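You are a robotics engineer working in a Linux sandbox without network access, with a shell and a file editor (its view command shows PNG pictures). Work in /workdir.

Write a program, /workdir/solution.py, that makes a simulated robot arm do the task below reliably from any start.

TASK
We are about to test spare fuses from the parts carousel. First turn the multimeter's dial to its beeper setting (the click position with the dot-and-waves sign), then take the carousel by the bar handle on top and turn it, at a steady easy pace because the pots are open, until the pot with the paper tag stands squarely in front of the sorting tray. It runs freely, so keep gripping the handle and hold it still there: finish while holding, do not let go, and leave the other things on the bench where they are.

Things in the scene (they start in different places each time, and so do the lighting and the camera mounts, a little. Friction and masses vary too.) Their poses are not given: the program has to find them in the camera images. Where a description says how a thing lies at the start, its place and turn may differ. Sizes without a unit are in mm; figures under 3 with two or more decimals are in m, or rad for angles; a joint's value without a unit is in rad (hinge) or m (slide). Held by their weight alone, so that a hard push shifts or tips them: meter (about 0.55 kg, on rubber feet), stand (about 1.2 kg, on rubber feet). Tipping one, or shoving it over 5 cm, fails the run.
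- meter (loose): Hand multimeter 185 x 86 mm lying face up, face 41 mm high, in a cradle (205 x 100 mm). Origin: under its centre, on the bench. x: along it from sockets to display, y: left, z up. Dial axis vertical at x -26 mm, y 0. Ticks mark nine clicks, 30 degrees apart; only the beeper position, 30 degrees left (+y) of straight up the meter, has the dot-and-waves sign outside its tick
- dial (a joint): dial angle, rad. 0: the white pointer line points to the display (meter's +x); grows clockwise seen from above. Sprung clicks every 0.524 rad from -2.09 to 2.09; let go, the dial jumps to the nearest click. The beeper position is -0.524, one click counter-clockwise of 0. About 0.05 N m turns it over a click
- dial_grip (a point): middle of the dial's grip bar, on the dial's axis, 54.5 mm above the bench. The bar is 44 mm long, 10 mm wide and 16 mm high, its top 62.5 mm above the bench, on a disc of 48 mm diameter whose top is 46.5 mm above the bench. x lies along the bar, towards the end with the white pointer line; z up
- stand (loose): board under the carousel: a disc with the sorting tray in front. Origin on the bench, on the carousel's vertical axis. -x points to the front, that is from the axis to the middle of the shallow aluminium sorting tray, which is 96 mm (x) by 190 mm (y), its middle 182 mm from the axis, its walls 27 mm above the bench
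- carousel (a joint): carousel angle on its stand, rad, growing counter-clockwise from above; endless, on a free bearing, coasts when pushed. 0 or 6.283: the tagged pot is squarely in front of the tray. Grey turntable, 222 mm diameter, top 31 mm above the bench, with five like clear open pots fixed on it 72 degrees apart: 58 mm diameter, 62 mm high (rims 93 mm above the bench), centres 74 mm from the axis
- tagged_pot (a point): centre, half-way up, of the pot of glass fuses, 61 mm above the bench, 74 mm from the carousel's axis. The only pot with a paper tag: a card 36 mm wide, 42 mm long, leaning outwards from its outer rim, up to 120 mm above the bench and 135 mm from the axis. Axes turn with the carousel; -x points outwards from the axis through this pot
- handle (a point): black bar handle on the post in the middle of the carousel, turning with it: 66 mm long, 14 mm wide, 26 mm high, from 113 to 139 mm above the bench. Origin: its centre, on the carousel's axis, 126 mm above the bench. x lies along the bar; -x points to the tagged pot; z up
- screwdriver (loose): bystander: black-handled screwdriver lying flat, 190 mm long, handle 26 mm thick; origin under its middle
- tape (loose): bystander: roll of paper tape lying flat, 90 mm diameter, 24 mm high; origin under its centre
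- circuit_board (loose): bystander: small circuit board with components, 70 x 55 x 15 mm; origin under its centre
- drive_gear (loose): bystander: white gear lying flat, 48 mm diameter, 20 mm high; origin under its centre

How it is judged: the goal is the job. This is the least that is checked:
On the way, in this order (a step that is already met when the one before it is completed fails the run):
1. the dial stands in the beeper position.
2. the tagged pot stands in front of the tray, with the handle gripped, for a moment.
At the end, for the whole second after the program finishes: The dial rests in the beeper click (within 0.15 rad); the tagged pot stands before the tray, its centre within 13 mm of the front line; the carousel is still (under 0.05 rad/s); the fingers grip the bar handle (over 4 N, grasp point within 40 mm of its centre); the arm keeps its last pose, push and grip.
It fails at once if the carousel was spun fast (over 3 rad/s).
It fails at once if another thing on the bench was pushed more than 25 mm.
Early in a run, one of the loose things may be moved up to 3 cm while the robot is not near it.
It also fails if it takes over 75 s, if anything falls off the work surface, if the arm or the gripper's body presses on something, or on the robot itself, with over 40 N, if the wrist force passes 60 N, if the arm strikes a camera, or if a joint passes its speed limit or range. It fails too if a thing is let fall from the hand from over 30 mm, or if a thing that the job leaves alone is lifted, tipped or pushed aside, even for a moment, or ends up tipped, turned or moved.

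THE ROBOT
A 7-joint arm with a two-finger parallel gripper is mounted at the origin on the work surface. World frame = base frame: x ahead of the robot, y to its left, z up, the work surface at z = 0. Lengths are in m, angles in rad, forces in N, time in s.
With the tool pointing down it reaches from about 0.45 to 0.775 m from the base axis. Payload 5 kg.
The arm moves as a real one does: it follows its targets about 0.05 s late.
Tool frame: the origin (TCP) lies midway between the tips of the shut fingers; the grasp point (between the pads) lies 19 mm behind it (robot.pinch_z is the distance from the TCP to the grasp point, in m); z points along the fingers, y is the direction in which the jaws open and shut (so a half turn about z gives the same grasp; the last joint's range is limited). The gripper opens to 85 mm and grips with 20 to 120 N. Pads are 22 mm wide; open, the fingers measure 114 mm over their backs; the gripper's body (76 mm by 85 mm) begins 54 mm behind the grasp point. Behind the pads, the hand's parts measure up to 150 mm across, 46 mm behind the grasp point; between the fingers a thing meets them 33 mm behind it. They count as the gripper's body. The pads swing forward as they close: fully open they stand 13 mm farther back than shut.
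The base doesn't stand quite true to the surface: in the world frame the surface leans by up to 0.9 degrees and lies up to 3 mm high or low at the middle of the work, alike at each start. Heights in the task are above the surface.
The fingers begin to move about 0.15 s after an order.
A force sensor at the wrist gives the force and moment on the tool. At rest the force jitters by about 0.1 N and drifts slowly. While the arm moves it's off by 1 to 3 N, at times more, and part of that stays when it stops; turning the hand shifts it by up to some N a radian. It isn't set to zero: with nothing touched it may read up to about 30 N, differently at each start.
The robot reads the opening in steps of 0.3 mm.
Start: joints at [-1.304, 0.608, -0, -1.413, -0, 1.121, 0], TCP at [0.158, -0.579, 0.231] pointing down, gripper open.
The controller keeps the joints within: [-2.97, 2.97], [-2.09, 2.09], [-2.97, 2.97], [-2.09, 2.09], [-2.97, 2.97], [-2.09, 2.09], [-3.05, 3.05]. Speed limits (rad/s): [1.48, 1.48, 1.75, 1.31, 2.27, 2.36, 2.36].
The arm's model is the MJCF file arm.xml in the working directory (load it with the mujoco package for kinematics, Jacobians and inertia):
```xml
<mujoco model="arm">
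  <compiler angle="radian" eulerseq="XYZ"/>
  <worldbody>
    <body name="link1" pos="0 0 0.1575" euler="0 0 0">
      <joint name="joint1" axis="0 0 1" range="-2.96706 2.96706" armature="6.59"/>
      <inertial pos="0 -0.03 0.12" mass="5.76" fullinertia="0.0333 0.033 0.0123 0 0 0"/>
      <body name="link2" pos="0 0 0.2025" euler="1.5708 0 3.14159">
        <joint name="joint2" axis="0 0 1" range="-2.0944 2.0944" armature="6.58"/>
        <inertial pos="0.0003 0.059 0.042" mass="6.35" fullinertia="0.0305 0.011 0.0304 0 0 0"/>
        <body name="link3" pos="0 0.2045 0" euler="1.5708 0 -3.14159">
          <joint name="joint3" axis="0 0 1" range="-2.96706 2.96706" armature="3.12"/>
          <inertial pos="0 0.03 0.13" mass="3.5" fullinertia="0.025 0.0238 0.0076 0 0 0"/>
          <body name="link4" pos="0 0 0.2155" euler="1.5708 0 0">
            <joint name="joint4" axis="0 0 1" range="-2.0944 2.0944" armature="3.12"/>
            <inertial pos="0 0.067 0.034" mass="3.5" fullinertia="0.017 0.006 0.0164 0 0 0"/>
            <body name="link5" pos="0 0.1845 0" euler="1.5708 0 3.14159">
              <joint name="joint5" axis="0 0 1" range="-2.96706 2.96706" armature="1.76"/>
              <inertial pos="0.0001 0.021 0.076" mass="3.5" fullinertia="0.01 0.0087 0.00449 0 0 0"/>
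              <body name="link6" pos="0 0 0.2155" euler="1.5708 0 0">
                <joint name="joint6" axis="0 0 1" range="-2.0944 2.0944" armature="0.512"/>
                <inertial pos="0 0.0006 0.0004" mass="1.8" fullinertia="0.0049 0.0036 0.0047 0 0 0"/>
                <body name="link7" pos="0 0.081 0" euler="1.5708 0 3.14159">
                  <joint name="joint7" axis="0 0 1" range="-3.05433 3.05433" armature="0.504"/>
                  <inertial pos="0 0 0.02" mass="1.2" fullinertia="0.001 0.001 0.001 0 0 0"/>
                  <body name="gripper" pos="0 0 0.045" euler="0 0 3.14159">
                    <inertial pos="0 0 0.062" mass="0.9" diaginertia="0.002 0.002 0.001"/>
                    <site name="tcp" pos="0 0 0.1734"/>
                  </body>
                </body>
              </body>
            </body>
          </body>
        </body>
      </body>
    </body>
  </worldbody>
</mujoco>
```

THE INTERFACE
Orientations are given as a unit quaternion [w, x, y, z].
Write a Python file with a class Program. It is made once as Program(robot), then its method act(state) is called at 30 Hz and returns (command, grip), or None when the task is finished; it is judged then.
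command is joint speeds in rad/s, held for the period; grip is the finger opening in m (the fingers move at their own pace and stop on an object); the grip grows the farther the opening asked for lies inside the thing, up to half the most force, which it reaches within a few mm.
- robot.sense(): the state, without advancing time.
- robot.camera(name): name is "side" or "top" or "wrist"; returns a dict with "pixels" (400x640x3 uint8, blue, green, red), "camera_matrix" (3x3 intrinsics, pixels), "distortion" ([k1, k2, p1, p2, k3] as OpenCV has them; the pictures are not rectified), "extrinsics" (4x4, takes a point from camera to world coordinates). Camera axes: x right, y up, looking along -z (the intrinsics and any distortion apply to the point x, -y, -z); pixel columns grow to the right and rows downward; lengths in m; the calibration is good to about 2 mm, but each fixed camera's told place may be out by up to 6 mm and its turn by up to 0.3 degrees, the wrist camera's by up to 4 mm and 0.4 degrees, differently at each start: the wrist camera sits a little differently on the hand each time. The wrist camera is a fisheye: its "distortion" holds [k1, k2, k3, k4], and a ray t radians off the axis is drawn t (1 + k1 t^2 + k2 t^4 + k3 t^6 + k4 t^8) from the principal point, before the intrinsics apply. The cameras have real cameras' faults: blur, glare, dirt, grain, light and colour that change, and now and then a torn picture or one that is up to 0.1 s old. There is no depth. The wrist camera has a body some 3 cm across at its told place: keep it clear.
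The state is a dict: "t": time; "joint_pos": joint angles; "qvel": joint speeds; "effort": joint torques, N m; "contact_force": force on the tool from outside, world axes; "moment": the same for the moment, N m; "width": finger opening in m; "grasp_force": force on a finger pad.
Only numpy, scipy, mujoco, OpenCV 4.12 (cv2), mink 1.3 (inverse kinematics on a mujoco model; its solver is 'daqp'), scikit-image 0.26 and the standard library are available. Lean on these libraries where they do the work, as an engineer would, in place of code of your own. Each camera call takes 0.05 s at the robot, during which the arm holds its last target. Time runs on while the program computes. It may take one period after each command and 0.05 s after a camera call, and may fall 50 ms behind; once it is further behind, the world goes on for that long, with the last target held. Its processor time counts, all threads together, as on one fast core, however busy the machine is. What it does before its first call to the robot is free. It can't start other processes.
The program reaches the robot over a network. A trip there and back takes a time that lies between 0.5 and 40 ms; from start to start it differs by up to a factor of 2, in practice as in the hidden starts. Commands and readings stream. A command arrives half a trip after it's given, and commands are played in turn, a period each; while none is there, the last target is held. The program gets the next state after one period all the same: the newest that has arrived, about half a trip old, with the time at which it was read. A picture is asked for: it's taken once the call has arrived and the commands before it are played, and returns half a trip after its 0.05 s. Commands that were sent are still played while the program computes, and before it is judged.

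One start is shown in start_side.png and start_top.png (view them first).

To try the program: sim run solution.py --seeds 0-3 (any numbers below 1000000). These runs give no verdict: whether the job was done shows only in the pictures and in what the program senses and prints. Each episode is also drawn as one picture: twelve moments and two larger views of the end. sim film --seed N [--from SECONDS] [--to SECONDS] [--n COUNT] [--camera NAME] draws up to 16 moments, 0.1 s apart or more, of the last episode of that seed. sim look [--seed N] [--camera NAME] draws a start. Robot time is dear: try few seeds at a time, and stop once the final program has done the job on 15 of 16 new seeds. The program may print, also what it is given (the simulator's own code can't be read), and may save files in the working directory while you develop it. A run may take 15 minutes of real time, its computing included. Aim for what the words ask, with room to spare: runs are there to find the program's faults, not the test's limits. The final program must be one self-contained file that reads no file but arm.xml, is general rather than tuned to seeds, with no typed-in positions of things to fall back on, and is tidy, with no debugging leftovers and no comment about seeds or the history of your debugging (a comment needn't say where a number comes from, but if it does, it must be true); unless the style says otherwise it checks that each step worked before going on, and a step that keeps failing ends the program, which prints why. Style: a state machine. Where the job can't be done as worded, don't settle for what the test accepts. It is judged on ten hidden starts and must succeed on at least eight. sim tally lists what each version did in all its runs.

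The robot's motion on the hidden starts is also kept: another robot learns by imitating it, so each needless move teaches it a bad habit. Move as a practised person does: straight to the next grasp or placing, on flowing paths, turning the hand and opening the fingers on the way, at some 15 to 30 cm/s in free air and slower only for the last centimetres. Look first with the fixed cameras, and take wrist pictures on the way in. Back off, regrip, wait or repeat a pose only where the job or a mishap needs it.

View /workdir/start_side.png

View /workdir/start_top.png

```bash
cd /workdir; ls -la; sim --help; sim run --help; sim look --help; sim film --help; nproc; python -V
```

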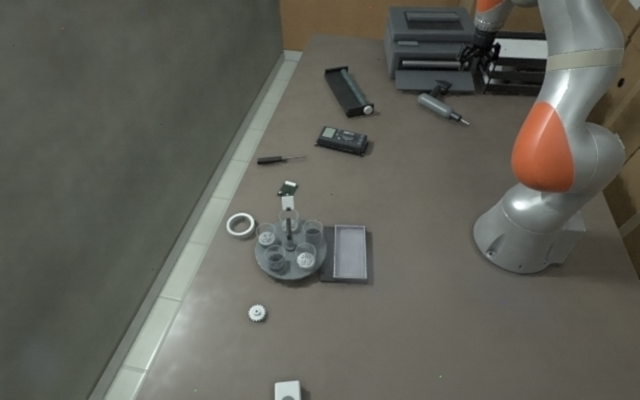

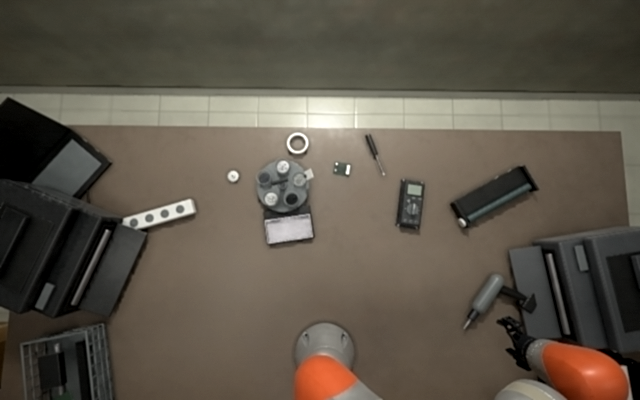

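```text
total 536
drwxr-xr-x  3 agent agent   4096 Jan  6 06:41 .
drwxr-xr-x 23 root  root    4096 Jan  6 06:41 ..
-rw-r--r--  1 agent agent   2247 Jan  1  1970 arm.xml
drwxr-xr-x  2 agent agent   4096 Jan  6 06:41 pics
-rw-r--r--  1 agent agent 252490 Jan  1  1970 start_side.png
-rw-r--r--  1 agent agent 275764 Jan  1  1970 start_top.png
usage: sim [-h] {run,look,film,tally} ...

positional arguments:
  {run,look,film,tally}

options:
  -h, --help            show this help message and exit
usage: sim run [-h] [--seeds SEEDS] [--film] program

positional arguments:
  program

options:
  -h, --help     show this help message and exit
  --seeds SEEDS
  --film
usage: sim look [-h] [--seed SEED] [--camera CAMERA]

options:
  -h, --help       show this help message and exit
  --seed SEED
  --camera CAMERA
usage: sim film [-h] [--seed SEED] [--from START] [--to STOP] [--n N]
                [--camera CAMERA]

options:
  -h, --help       show this help message and exit
  --seed SEED
  --from START
  --to STOP
  --n N
  --camera CAMERA
4
Python 3.13.15
```

```bash
cd /workdir; for s in 0 1 2; do sim look --seed $s; done; sim look --seed 0 --camera wrist; ls pics; sim tally
```

```text
picture: /workdir/pics/look_1.png
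picture: /workdir/pics/look_2.png
picture: /workdir/pics/look_3.png
picture: /workdir/pics/look_4.png
look_1.png
look_2.png
look_3.png
look_4.png
no runs yet
```

View /workdir/pics/look_1.png

View /workdir/pics/look_2.png

View /workdir/pics/look_4.png

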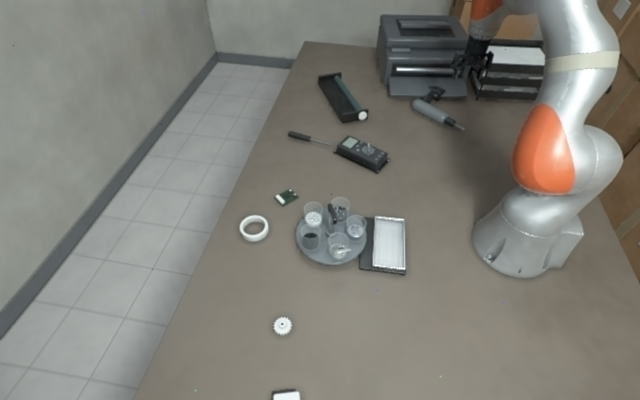

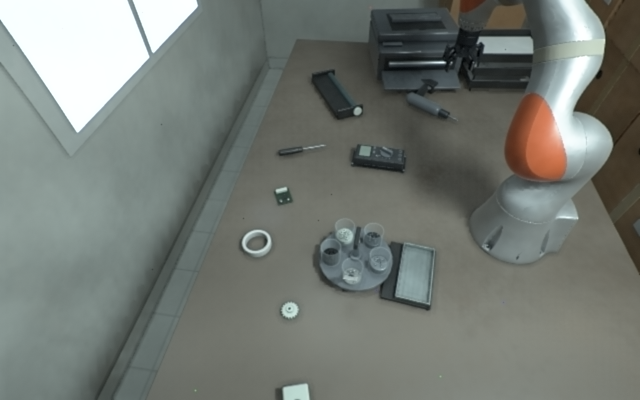

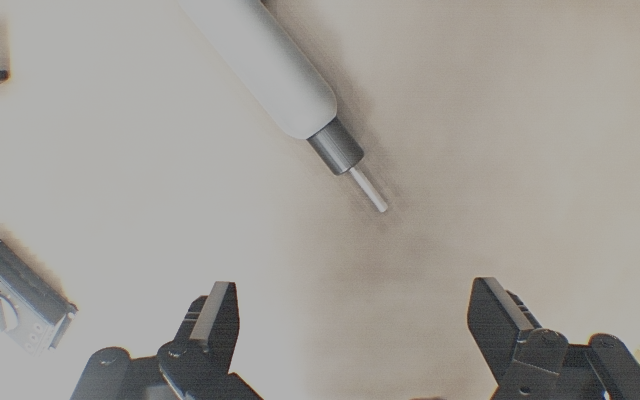

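```bash
cd /workdir; mkdir -p dev data; cat > dev/grab.py <<'E'
import numpy as np, pickle, os, time
class Program:
    def __init__(s, robot):
        s.r=robot
    def act(s, st):
        d={'state':st}
        for n in ['top','side','wrist']:
            d[n]=s.r.camera(n)
        d['top2']=s.r.camera('top'); d['side2']=s.r.camera('side')
        i=len([f for f in os.listdir('/workdir/data') if f.startswith('fix')])
        pickle.dump(d,open('/workdir/data/fix%02d.pkl'%i,'wb'))
        if i==0:
            np.set_printoptions(precision=4,suppress=True)
            print(st, s.r.pinch_z, dir(s.r))
            for n in ['top','side','wrist']:
                print(n,{k:v for k,v in d[n].items() if k!='pixels'})
        return None
E
time sim run dev/grab.py --seeds 0-11; ls data pics
```

```text
seed 0: ran (1.6 s)
  peaks (forces smoothed over 0.04 s; joint_speed as a share of its limit): {'wrist_N': 0.04, 'joint_speed': 0.0}
seed 1: ran (1.6 s)
  peaks (forces smoothed over 0.04 s; joint_speed as a share of its limit): {'wrist_N': 0.04, 'joint_speed': 0.0}
seed 2: ran (1.59 s)
  peaks (forces smoothed over 0.04 s; joint_speed as a share of its limit): {'wrist_N': 0.04, 'joint_speed': 0.0}
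  printed:
    {'t': 0.0, 'joint_pos': array([-1.304 ,  0.6078,  0.    , -1.4132, -0.    ,  1.1206,  0.    ]), 'qvel': array([ 0.0013,  0.0006,  0.0014, -0.002 ,  0.001 ,  0.0001,  0.0003]), 'effort': array([  0.0539, -58.4649,  -0.4422,  23.8108,  -0.6214,   0.0229,
            -0.0092]), 'contact_force': array([ -0.4534,  -4.1232, -16.5154]), 'moment': array([ 0.077 , -0.2481,  0.0583]), 'grasp_force': 0.0, 'width': 0.085466} 0.0187 ['MotionError', '__class__', '__delattr__', '__dict__', '__dir__', '__doc__', '__eq__', '__format__', '__ge__', '__getattribute__', '__getstate__', '__gt__', '__hash__', '__init__', '__init_subclass__', '__le__', '__lt__', '__module__', '__ne__', '__new__', '__reduce__', '__reduce_ex__', '__repr__', '__setattr__', '__sizeof__', '__str__', '__subclasshook__', '__weakref__', 'camera', 'pinch_z', 'sense']
    top {'camera_matrix': array([[291.4111,   0.    , 320.6222],
           [  0.    , 291.2333, 203.5889],
           [  0.    ,   0.    ,   1.    ]]), 'distortion': array([0., 0., 0., 0., 0.]), 'extrinsics': array([[ 0.0121,  0.9912, -0.1318,  0.46  ],
           [-0.9994,  0.0164,  0.0319,  0.0533],
           [ 0.0338,  0.1313,  0.9908,  1.2606],
           [ 0.    ,  0.    ,  0.    ,  1.    ]])}
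    side {'camera_matrix': array([[365.2889,   0.    , 319.5   ],
           [  0.    , 365.2889, 199.5   ],
           [  0.    ,   0.    ,   1.    ]]), 'distortion': array([-0.05,  0.06,  0.  ,  0.  ,  0.  ]), 'extrinsics': array([[-0.9829,  0.1391, -0.1211,  0.4832],
           [-0.1843, -0.728 ,  0.6603,  0.7946],
           [ 0.0037,  0.6713,  0.7411,  0.9784],
           [ 0.    ,  0.    ,  0.    ,  1.    ]])}
    wrist {'camera_matrix': array([[419.3,   0. , 319.5],
           [  0. , 419. , 199.5],
           [  0. ,   0. ,   1. ]]), 'distortion': array([-0.012,  0.   ,  0.   ,  0.   ]), 'extrinsics': array([[-0.9645,  0.2514,  0.0811,  0.1898],
           [-0.2642, -0.9195, -0.2911, -0.6505],
           [ 0.0014, -0.3022,  0.9533,  0.3739],
           [ 0.    ,  0.    ,  0.    ,  1.    ]])}
seed 3: ran (1.59 s)
  peaks (forces smoothed over 0.04 s; joint_speed as a share of its limit): {'wrist_N': 0.04, 'joint_speed': 0.0}
seed 4: ran (1.61 s)
  peaks (forces smoothed over 0.04 s; joint_speed as a share of its limit): {'wrist_N': 0.04, 'joint_speed': 0.0}
seed 5: ran (1.61 s)
  peaks (forces smoothed over 0.04 s; joint_speed as a share of its limit): {'wrist_N': 0.04, 'joint_speed': 0.0}
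seed 6: ran (1.58 s)
  peaks (forces smoothed over 0.04 s; joint_speed as a share of its limit): {'wrist_N': 0.04, 'joint_speed': 0.0}
seed 7: ran (1.6 s)
  peaks (forces smoothed over 0.04 s; joint_speed as a share of its limit): {'wrist_N': 0.04, 'joint_speed': 0.0}
seed 8: ran (1.59 s)
  peaks (forces smoothed over 0.04 s; joint_speed as a share of its limit): {'wrist_N': 0.04, 'joint_speed': 0.0}
seed 9: ran (1.58 s)
  peaks (forces smoothed over 0.04 s; joint_speed as a share of its limit): {'wrist_N': 0.04, 'joint_speed': 0.0}
seed 10: ran (1.61 s)
  peaks (forces smoothed over 0.04 s; joint_speed as a share of its limit): {'wrist_N': 0.04, 'joint_speed': 0.0}
seed 11: ran (1.61 s)
  peaks (forces smoothed over 0.04 s; joint_speed as a share of its limit): {'wrist_N': 0.04, 'joint_speed': 0.0}
12 run
data:
fix00.pkl
fix01.pkl
fix02.pkl
fix03.pkl
fix04.pkl
fix05.pkl
fix06.pkl
fix07.pkl
fix08.pkl
fix09.pkl
fix10.pkl
fix11.pkl

pics:
look_1.png
look_2.png
look_3.png
look_4.png

real	0m16.219s
user	0m0.026s
sys	0m0.008s
```

```bash
cd /workdir; cat > dev/common.py <<'E'
import numpy as np, cv2, pickle
def project(cam,P):
    E=cam['extrinsics'];K=cam['camera_matrix'];D=cam['distortion']
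    p=(P-E[:3,3])@E[:3,:3]
    x=p[...,0]/-p[...,2]; y=p[...,1]/p[...,2]
    r2=x*x+y*y
    if len(D)==4:
        r=np.sqrt(r2)+1e-12;t=np.arctan(r);t2=t*t
        s=t*(1+t2*(D[0]+t2*(D[1]+t2*(D[2]+t2*D[3]))))/r
    else: s=1+r2*(D[0]+r2*(D[1]+r2*D[4]))
    return np.stack([K[0,0]*x*s+K[0,2],K[1,1]*y*s+K[1,2]],-1)
def ortho(cam,x0,x1,y0,y1,z,res):
    xs=np.arange(x1,x0,-res);ys=np.arange(y1,y0,-res)
    X,Y=np.meshgrid(xs,ys,indexing='ij')
    uv=project(cam,np.stack([X,Y,X*0+z],-1)).astype(np.float32)
    return cv2.remap(cam['pixels'],uv[...,0],uv[...,1],cv2.INTER_CUBIC)
E
cat > dev/v1.py <<'E'
from common import *
import glob
for n in ['top','side']:
  ims=[]
  for f in sorted(glob.glob('../data/fix*.pkl')):
    d=pickle.load(open(f,'rb'))
    ims.append(ortho(d[n],.3,.85,-.5,.45,.04,.0015))
    print(d[n]['extrinsics'][:3,3],d[n]['camera_matrix'][0,0])
  cv2.imwrite(f'../pics/o_{n}.png',np.vstack([np.hstack(ims[i:i+3]) for i in range(0,12,3)]))
E
cd dev; python v1.py
```

View /workdir/pics/o_top.png

View /workdir/pics/o_side.png

```text
[0.4600426  0.05326654 1.26056973] 291.4111111111111
[0.46716966 0.02633876 1.23216637] 291.4111111111111
[0.44877557 0.0367443  1.25380652] 291.4111111111111
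[0.47412377 0.03725897 1.25936949] 291.4111111111111
[0.45132374 0.02442476 1.25496277] 291.4111111111111
[0.4605448 0.0479168 1.2434846] 291.4111111111111
[0.48741915 0.02198231 1.24600424] 291.4111111111111
[0.44787021 0.02776872 1.23662805] 291.4111111111111
[0.48009165 0.04517291 1.25012075] 291.4111111111111
[0.48654353 0.02927121 1.2623473 ] 291.4111111111111
[0.46003053 0.03639564 1.25784827] 291.4111111111111
[0.45662643 0.02898977 1.26376295] 291.4111111111111
[0.483153   0.79459058 0.97838166] 365.2888888888889
[0.48688925 0.77658474 0.94081186] 365.2888888888889
[0.48609817 0.79136059 0.95620271] 365.2888888888889
[0.46643571 0.80044337 0.94134125] 365.2888888888889
[0.50139379 0.76319253 0.97072568] 365.2888888888889
[0.46842546 0.78883564 0.96020653] 365.2888888888889
[0.48707766 0.77872721 0.95431386] 365.2888888888889
[0.46917636 0.77307893 0.96056261] 365.2888888888889
[0.50038698 0.77921305 0.98025713] 365.2888888888889
[0.50175422 0.79716466 0.97825944] 365.2888888888889
[0.5000035  0.79327389 0.96336512] 365.2888888888889
[0.49363639 0.77479967 0.98337801] 365.2888888888889
```

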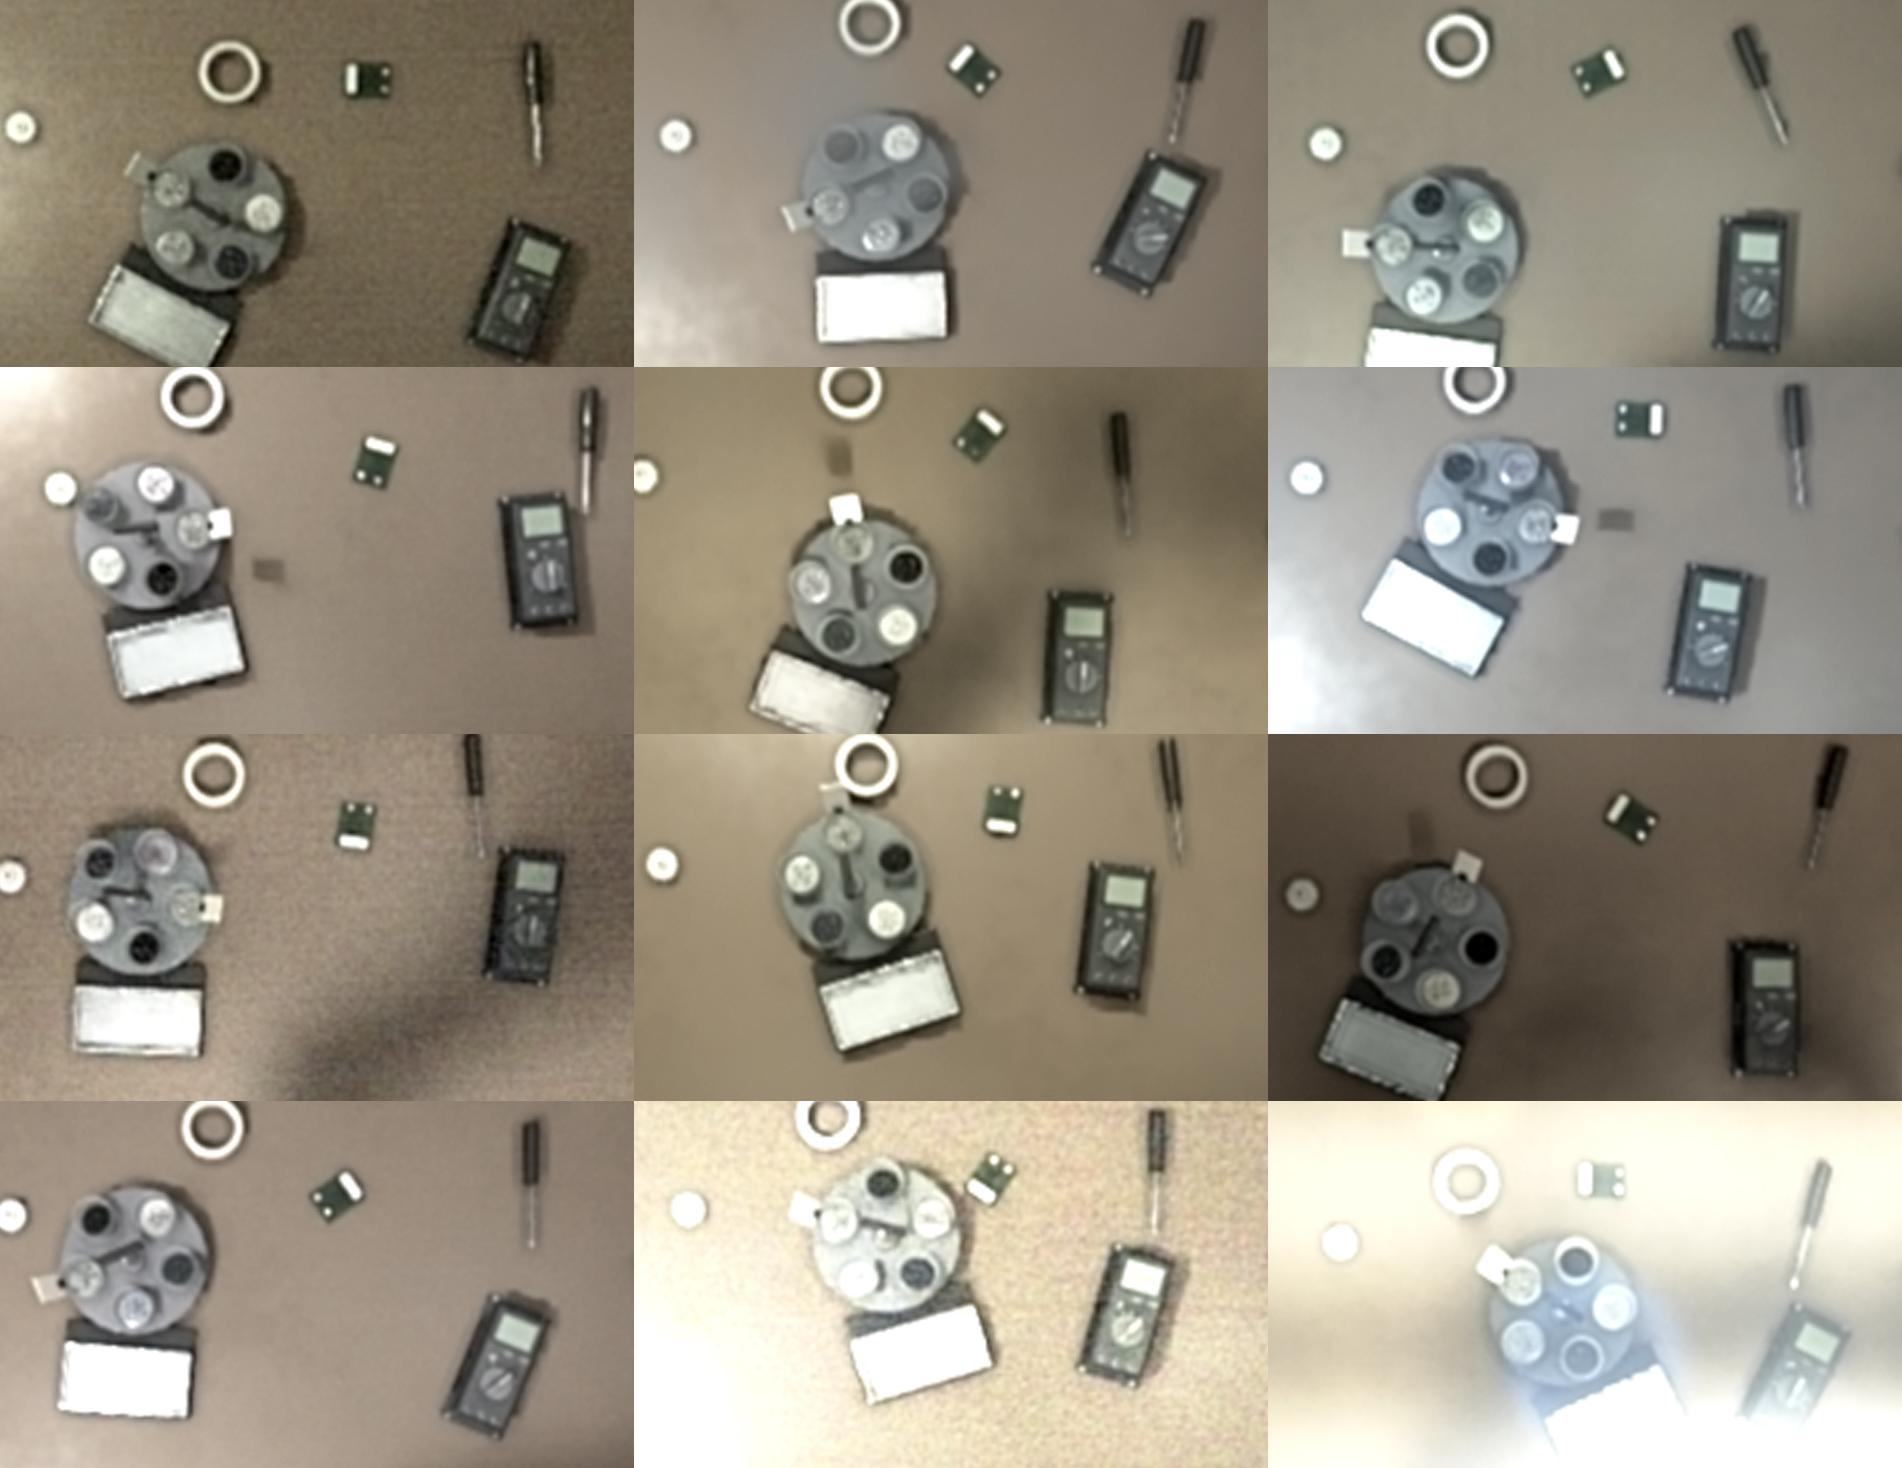

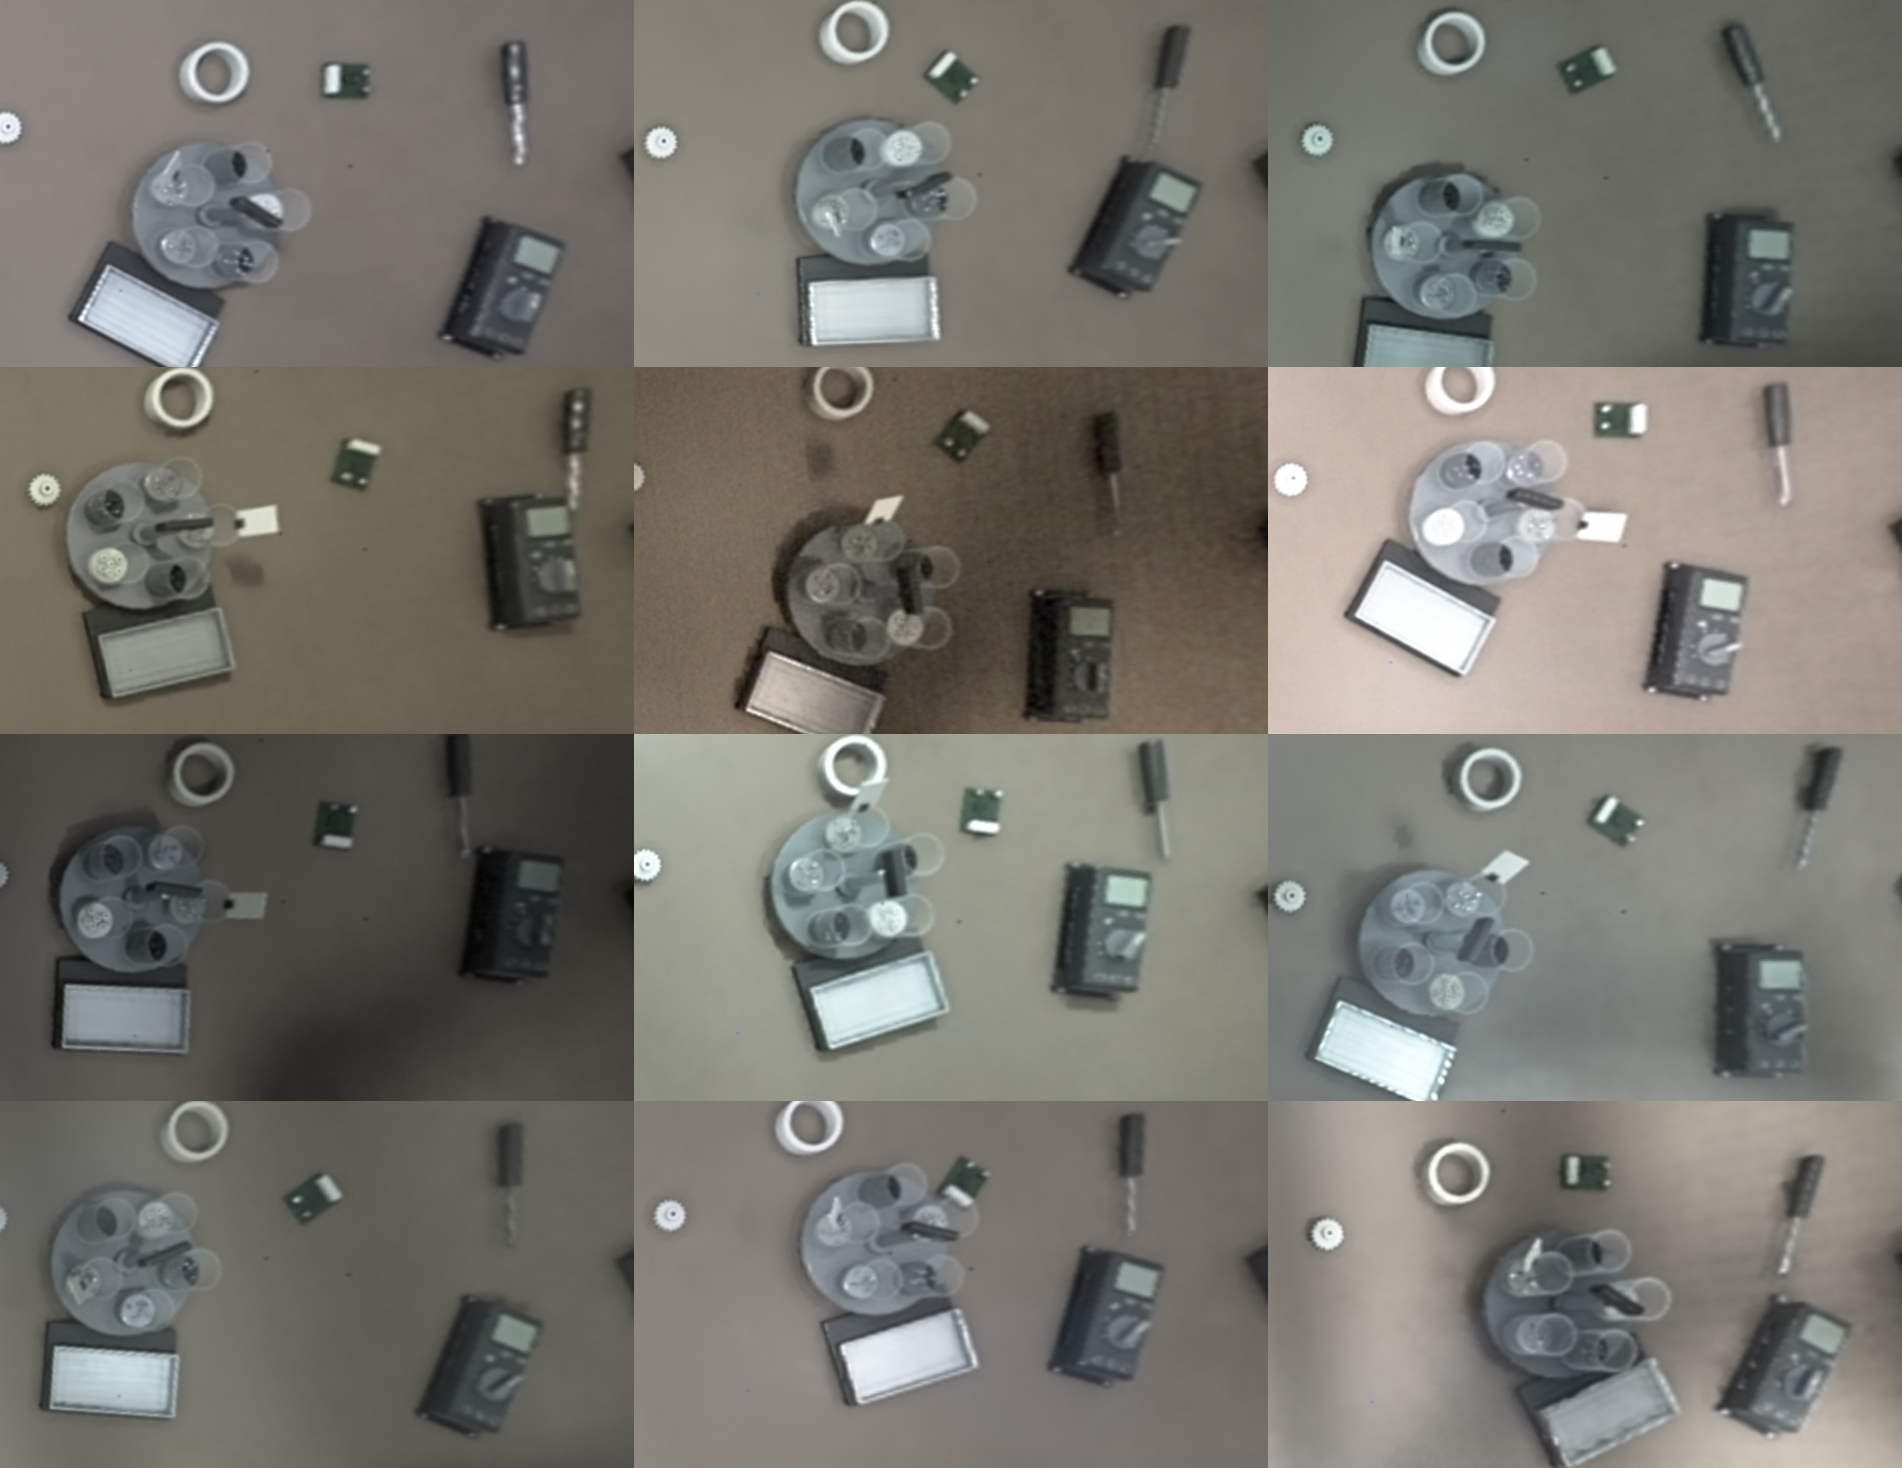

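```bash
cd /workdir; cat > dev/explore.py <<'E'
import numpy as np, pickle, mujoco, mink
from scipy.spatial.transform import Rotation as Ro
DT=1/30
def down(yaw): return Ro.from_euler('z',yaw).as_matrix()@R0
class Program:
    def __init__(s, robot):
        global R0
        s.r=robot; s.m=mujoco.MjModel.from_xml_path('arm.xml'); s.c=mink.Configuration(s.m); s.d=mujoco.MjData(s.m)
        s.task=mink.FrameTask('tcp','site',1,1); s.post=mink.PostureTask(s.m,cost=[0,0,.05,0,0,0,0]); s.post.set_target(np.zeros(7))
        s.q=robot.sense()['joint_pos'].copy(); s.p,R=s.fk(s.q); print(R)
        s.yaw=s.q[0]; R0=Ro.from_euler('z',-s.yaw).as_matrix()@R; R0=np.round(R0); print(R0)
        s.g=s.run(); s.grip=.085; s.pics=[]; s.log=[]
    def fk(s,q):
        s.d.qpos[:]=q; mujoco.mj_kinematics(s.m,s.d); return s.d.site_xpos[0].copy(), s.d.site_xmat[0].reshape(3,3).copy()
    def step(s,p,yaw):
        s.p=np.array(p);s.yaw=yaw
        s.c.update(s.q); s.task.set_target(mink.SE3.from_rotation_and_translation(mink.SO3.from_matrix(down(yaw)),s.p))
        for i in range(3): s.c.integrate_inplace(mink.solve_ik(s.c,[s.task,s.post],DT,'daqp',1e-6),DT)
        v=(s.c.q-s.q)/DT; s.q=s.c.q.copy(); return v,s.grip
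    def move(s,p,yaw,T):
        p0,y0=s.p.copy(),s.yaw;n=int(T/DT)
        for i in range(1,n+1):
            u=i/n;u=u**3*(10-15*u+6*u*u); yield s.step(p0+(np.array(p)-p0)*u,y0+(yaw-y0)*u)
    def wait(s,n):
        for i in range(n): yield np.zeros(7),s.grip
    def pic(s,name):
        yield from s.wait(6)
        c=s.r.camera('wrist'); c['name']=name; c['st']=s.r.sense(); c['fk']=s.fk(c['st']['joint_pos']); s.pics.append(c)
        print(name,(c['fk'][0]-s.p).round(5),c['st']['width'])
    def run(s):
        yield from s.pic('start')
        yield from s.move([.39,-.32,.2],-.3,2); yield from s.pic('m20')
        yield from s.move([.39,-.32,.13],-.3,1); yield from s.pic('m13')
        s.grip=.045
        yield from s.move([.39,-.32,.09],-.3,1); yield from s.pic('m09')
        yield from s.move([.39,-.32,.13],-1.3,1.5); yield from s.pic('m13b')
        yield from s.move([.42,-.2,.28],0,1.5)
        yield from s.move([.527,.127,.28],0,1.8); yield from s.pic('c28')
        yield from s.move([.527,.127,.2],1.1,1.5); yield from s.pic('c20')
        yield from s.move([.527,.127,.2],-2,3); yield from s.pic('c20b')
        s.grip=0
        yield from s.move([.527,.127,.25],0,2); yield from s.pic('shut')
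        for x,y in [(.5,.38),(.70,.29),(.70,-.21),(.45,-.15)]:
            yield from s.move([x,y,.2],0,1.8)
            yield from s.move([x,y,.012],0,1.3); yield from s.wait(8)
            f0=s.st['contact_force'][2]
            while s.st['contact_force'][2]-f0<4 and s.p[2]>-.012: yield s.step(s.p-[0,0,.0002],0)
            print('touch',s.fk(s.st['joint_pos'])[0].round(5),s.p.round(5))
            yield from s.move([x,y,.2],0,1.2)
        pickle.dump((s.pics,s.log),open('/workdir/data/explore.pkl','wb'))
    def act(s, st):
        s.st=st; s.log.append((st,s.q.copy()))
        return next(s.g,None)
E
time sim run dev/explore.py --seeds 2
cat > dev/v2.py <<'E'
from common import *
pics,log=pickle.load(open('../data/explore.pkl','rb'))
ims=[c['pixels'] for c in pics]
cv2.imwrite('../pics/w.png',np.vstack([np.hstack(ims[i:i+3]) for i in range(0,9,3)]))
for c in pics:
    p,R=c['fk'];E=c['extrinsics'];print((R.T@(E[:3,3]-p)).round(4),(R.T@E[:3,:3]).round(4).ravel())
E
cd dev; python v2.py
```

View /workdir/pics/w.png

```text
seed 2: ran (44.78 s)
  peaks (forces smoothed over 0.04 s; joint_speed as a share of its limit): {'wrist_N': 19.23, 'joint_speed': 0.81}
  printed:
    [[ 2.63660981e-01 -9.64615409e-01 -5.38857319e-06]
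     [-9.64615409e-01 -2.63660981e-01  1.99749755e-05]
     [-2.06889257e-05 -6.87209105e-08 -1.00000000e+00]]
    [[ 1.  0. -0.]
     [ 0. -1.  0.]
     [-0. -0. -1.]]
    start [-1.e-05 -1.e-05  0.e+00] 0.0849
    m20 [-0. -0.  0.] 0.0849
    m13 [ 0.e+00 -1.e-05  0.e+00] 0.0849
    m09 [ 0. -0.  0.] 0.044997
    m13b [-0.e+00 -1.e-05 -0.e+00] 0.044997
    c28 [ 0. -0. -0.] 0.044997
    c20 [ 0. -0.  0.] 0.044997
    c20b [ 1.e-05 -1.e-05  0.e+00] 0.044997
    shut [ 1.e-05 -0.e+00  1.e-05] 0.0
    touch [ 0.50001  0.38    -0.00105] [ 0.5     0.38   -0.0014]
    touch [ 7.0001e-01  2.8999e-01 -2.6000e-04] [ 7.0e-01  2.9e-01 -6.0e-04]
    touch [ 0.70001 -0.21003  0.00319] [ 0.7    -0.21    0.0028]
    touch [ 0.45001 -0.15002  0.00253] [ 0.45   -0.15    0.0022]
seed 2 drawn, picture: /workdir/pics/film_13_2.png
1 run
[ 0.0776 -0.0116 -0.1426] [ 6.000e-04  9.533e-01  3.021e-01  1.000e+00 -1.000e-04 -1.500e-03
 -1.400e-03  3.021e-01 -9.533e-01]
[ 0.0776 -0.0116 -0.1426] [ 6.000e-04  9.533e-01  3.021e-01  1.000e+00 -1.000e-04 -1.500e-03
 -1.400e-03  3.021e-01 -9.533e-01]
[ 0.0776 -0.0116 -0.1426] [ 6.000e-04  9.533e-01  3.022e-01  1.000e+00 -1.000e-04 -1.500e-03
 -1.400e-03  3.022e-01 -9.533e-01]
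[ 0.0776 -0.0116 -0.1426] [ 6.000e-04  9.533e-01  3.022e-01  1.000e+00 -1.000e-04 -1.500e-03
 -1.400e-03  3.022e-01 -9.533e-01]
[ 0.0776 -0.0116 -0.1426] [ 6.000e-04  9.533e-01  3.021e-01  1.000e+00 -1.000e-04 -1.500e-03
 -1.400e-03  3.021e-01 -9.533e-01]
[ 0.0776 -0.0116 -0.1426] [ 6.000e-04  9.533e-01  3.021e-01  1.000e+00 -1.000e-04 -1.500e-03
 -1.400e-03  3.021e-01 -9.533e-01]
[ 0.0776 -0.0116 -0.1426] [ 6.000e-04  9.533e-01  3.022e-01  1.000e+00 -1.000e-04 -1.500e-03
 -1.400e-03  3.022e-01 -9.533e-01]
[ 0.0776 -0.0116 -0.1426] [ 6.000e-04  9.533e-01  3.021e-01  1.000e+00 -1.000e-04 -1.500e-03
 -1.400e-03  3.021e-01 -9.533e-01]
[ 0.0776 -0.0116 -0.1426] [ 6.000e-04  9.533e-01  3.022e-01  1.000e+00 -1.000e-04 -1.500e-03
 -1.400e-03  3.022e-01 -9.533e-01]

real	0m41.693s
user	0m0.033s
sys	0m0.004s
```

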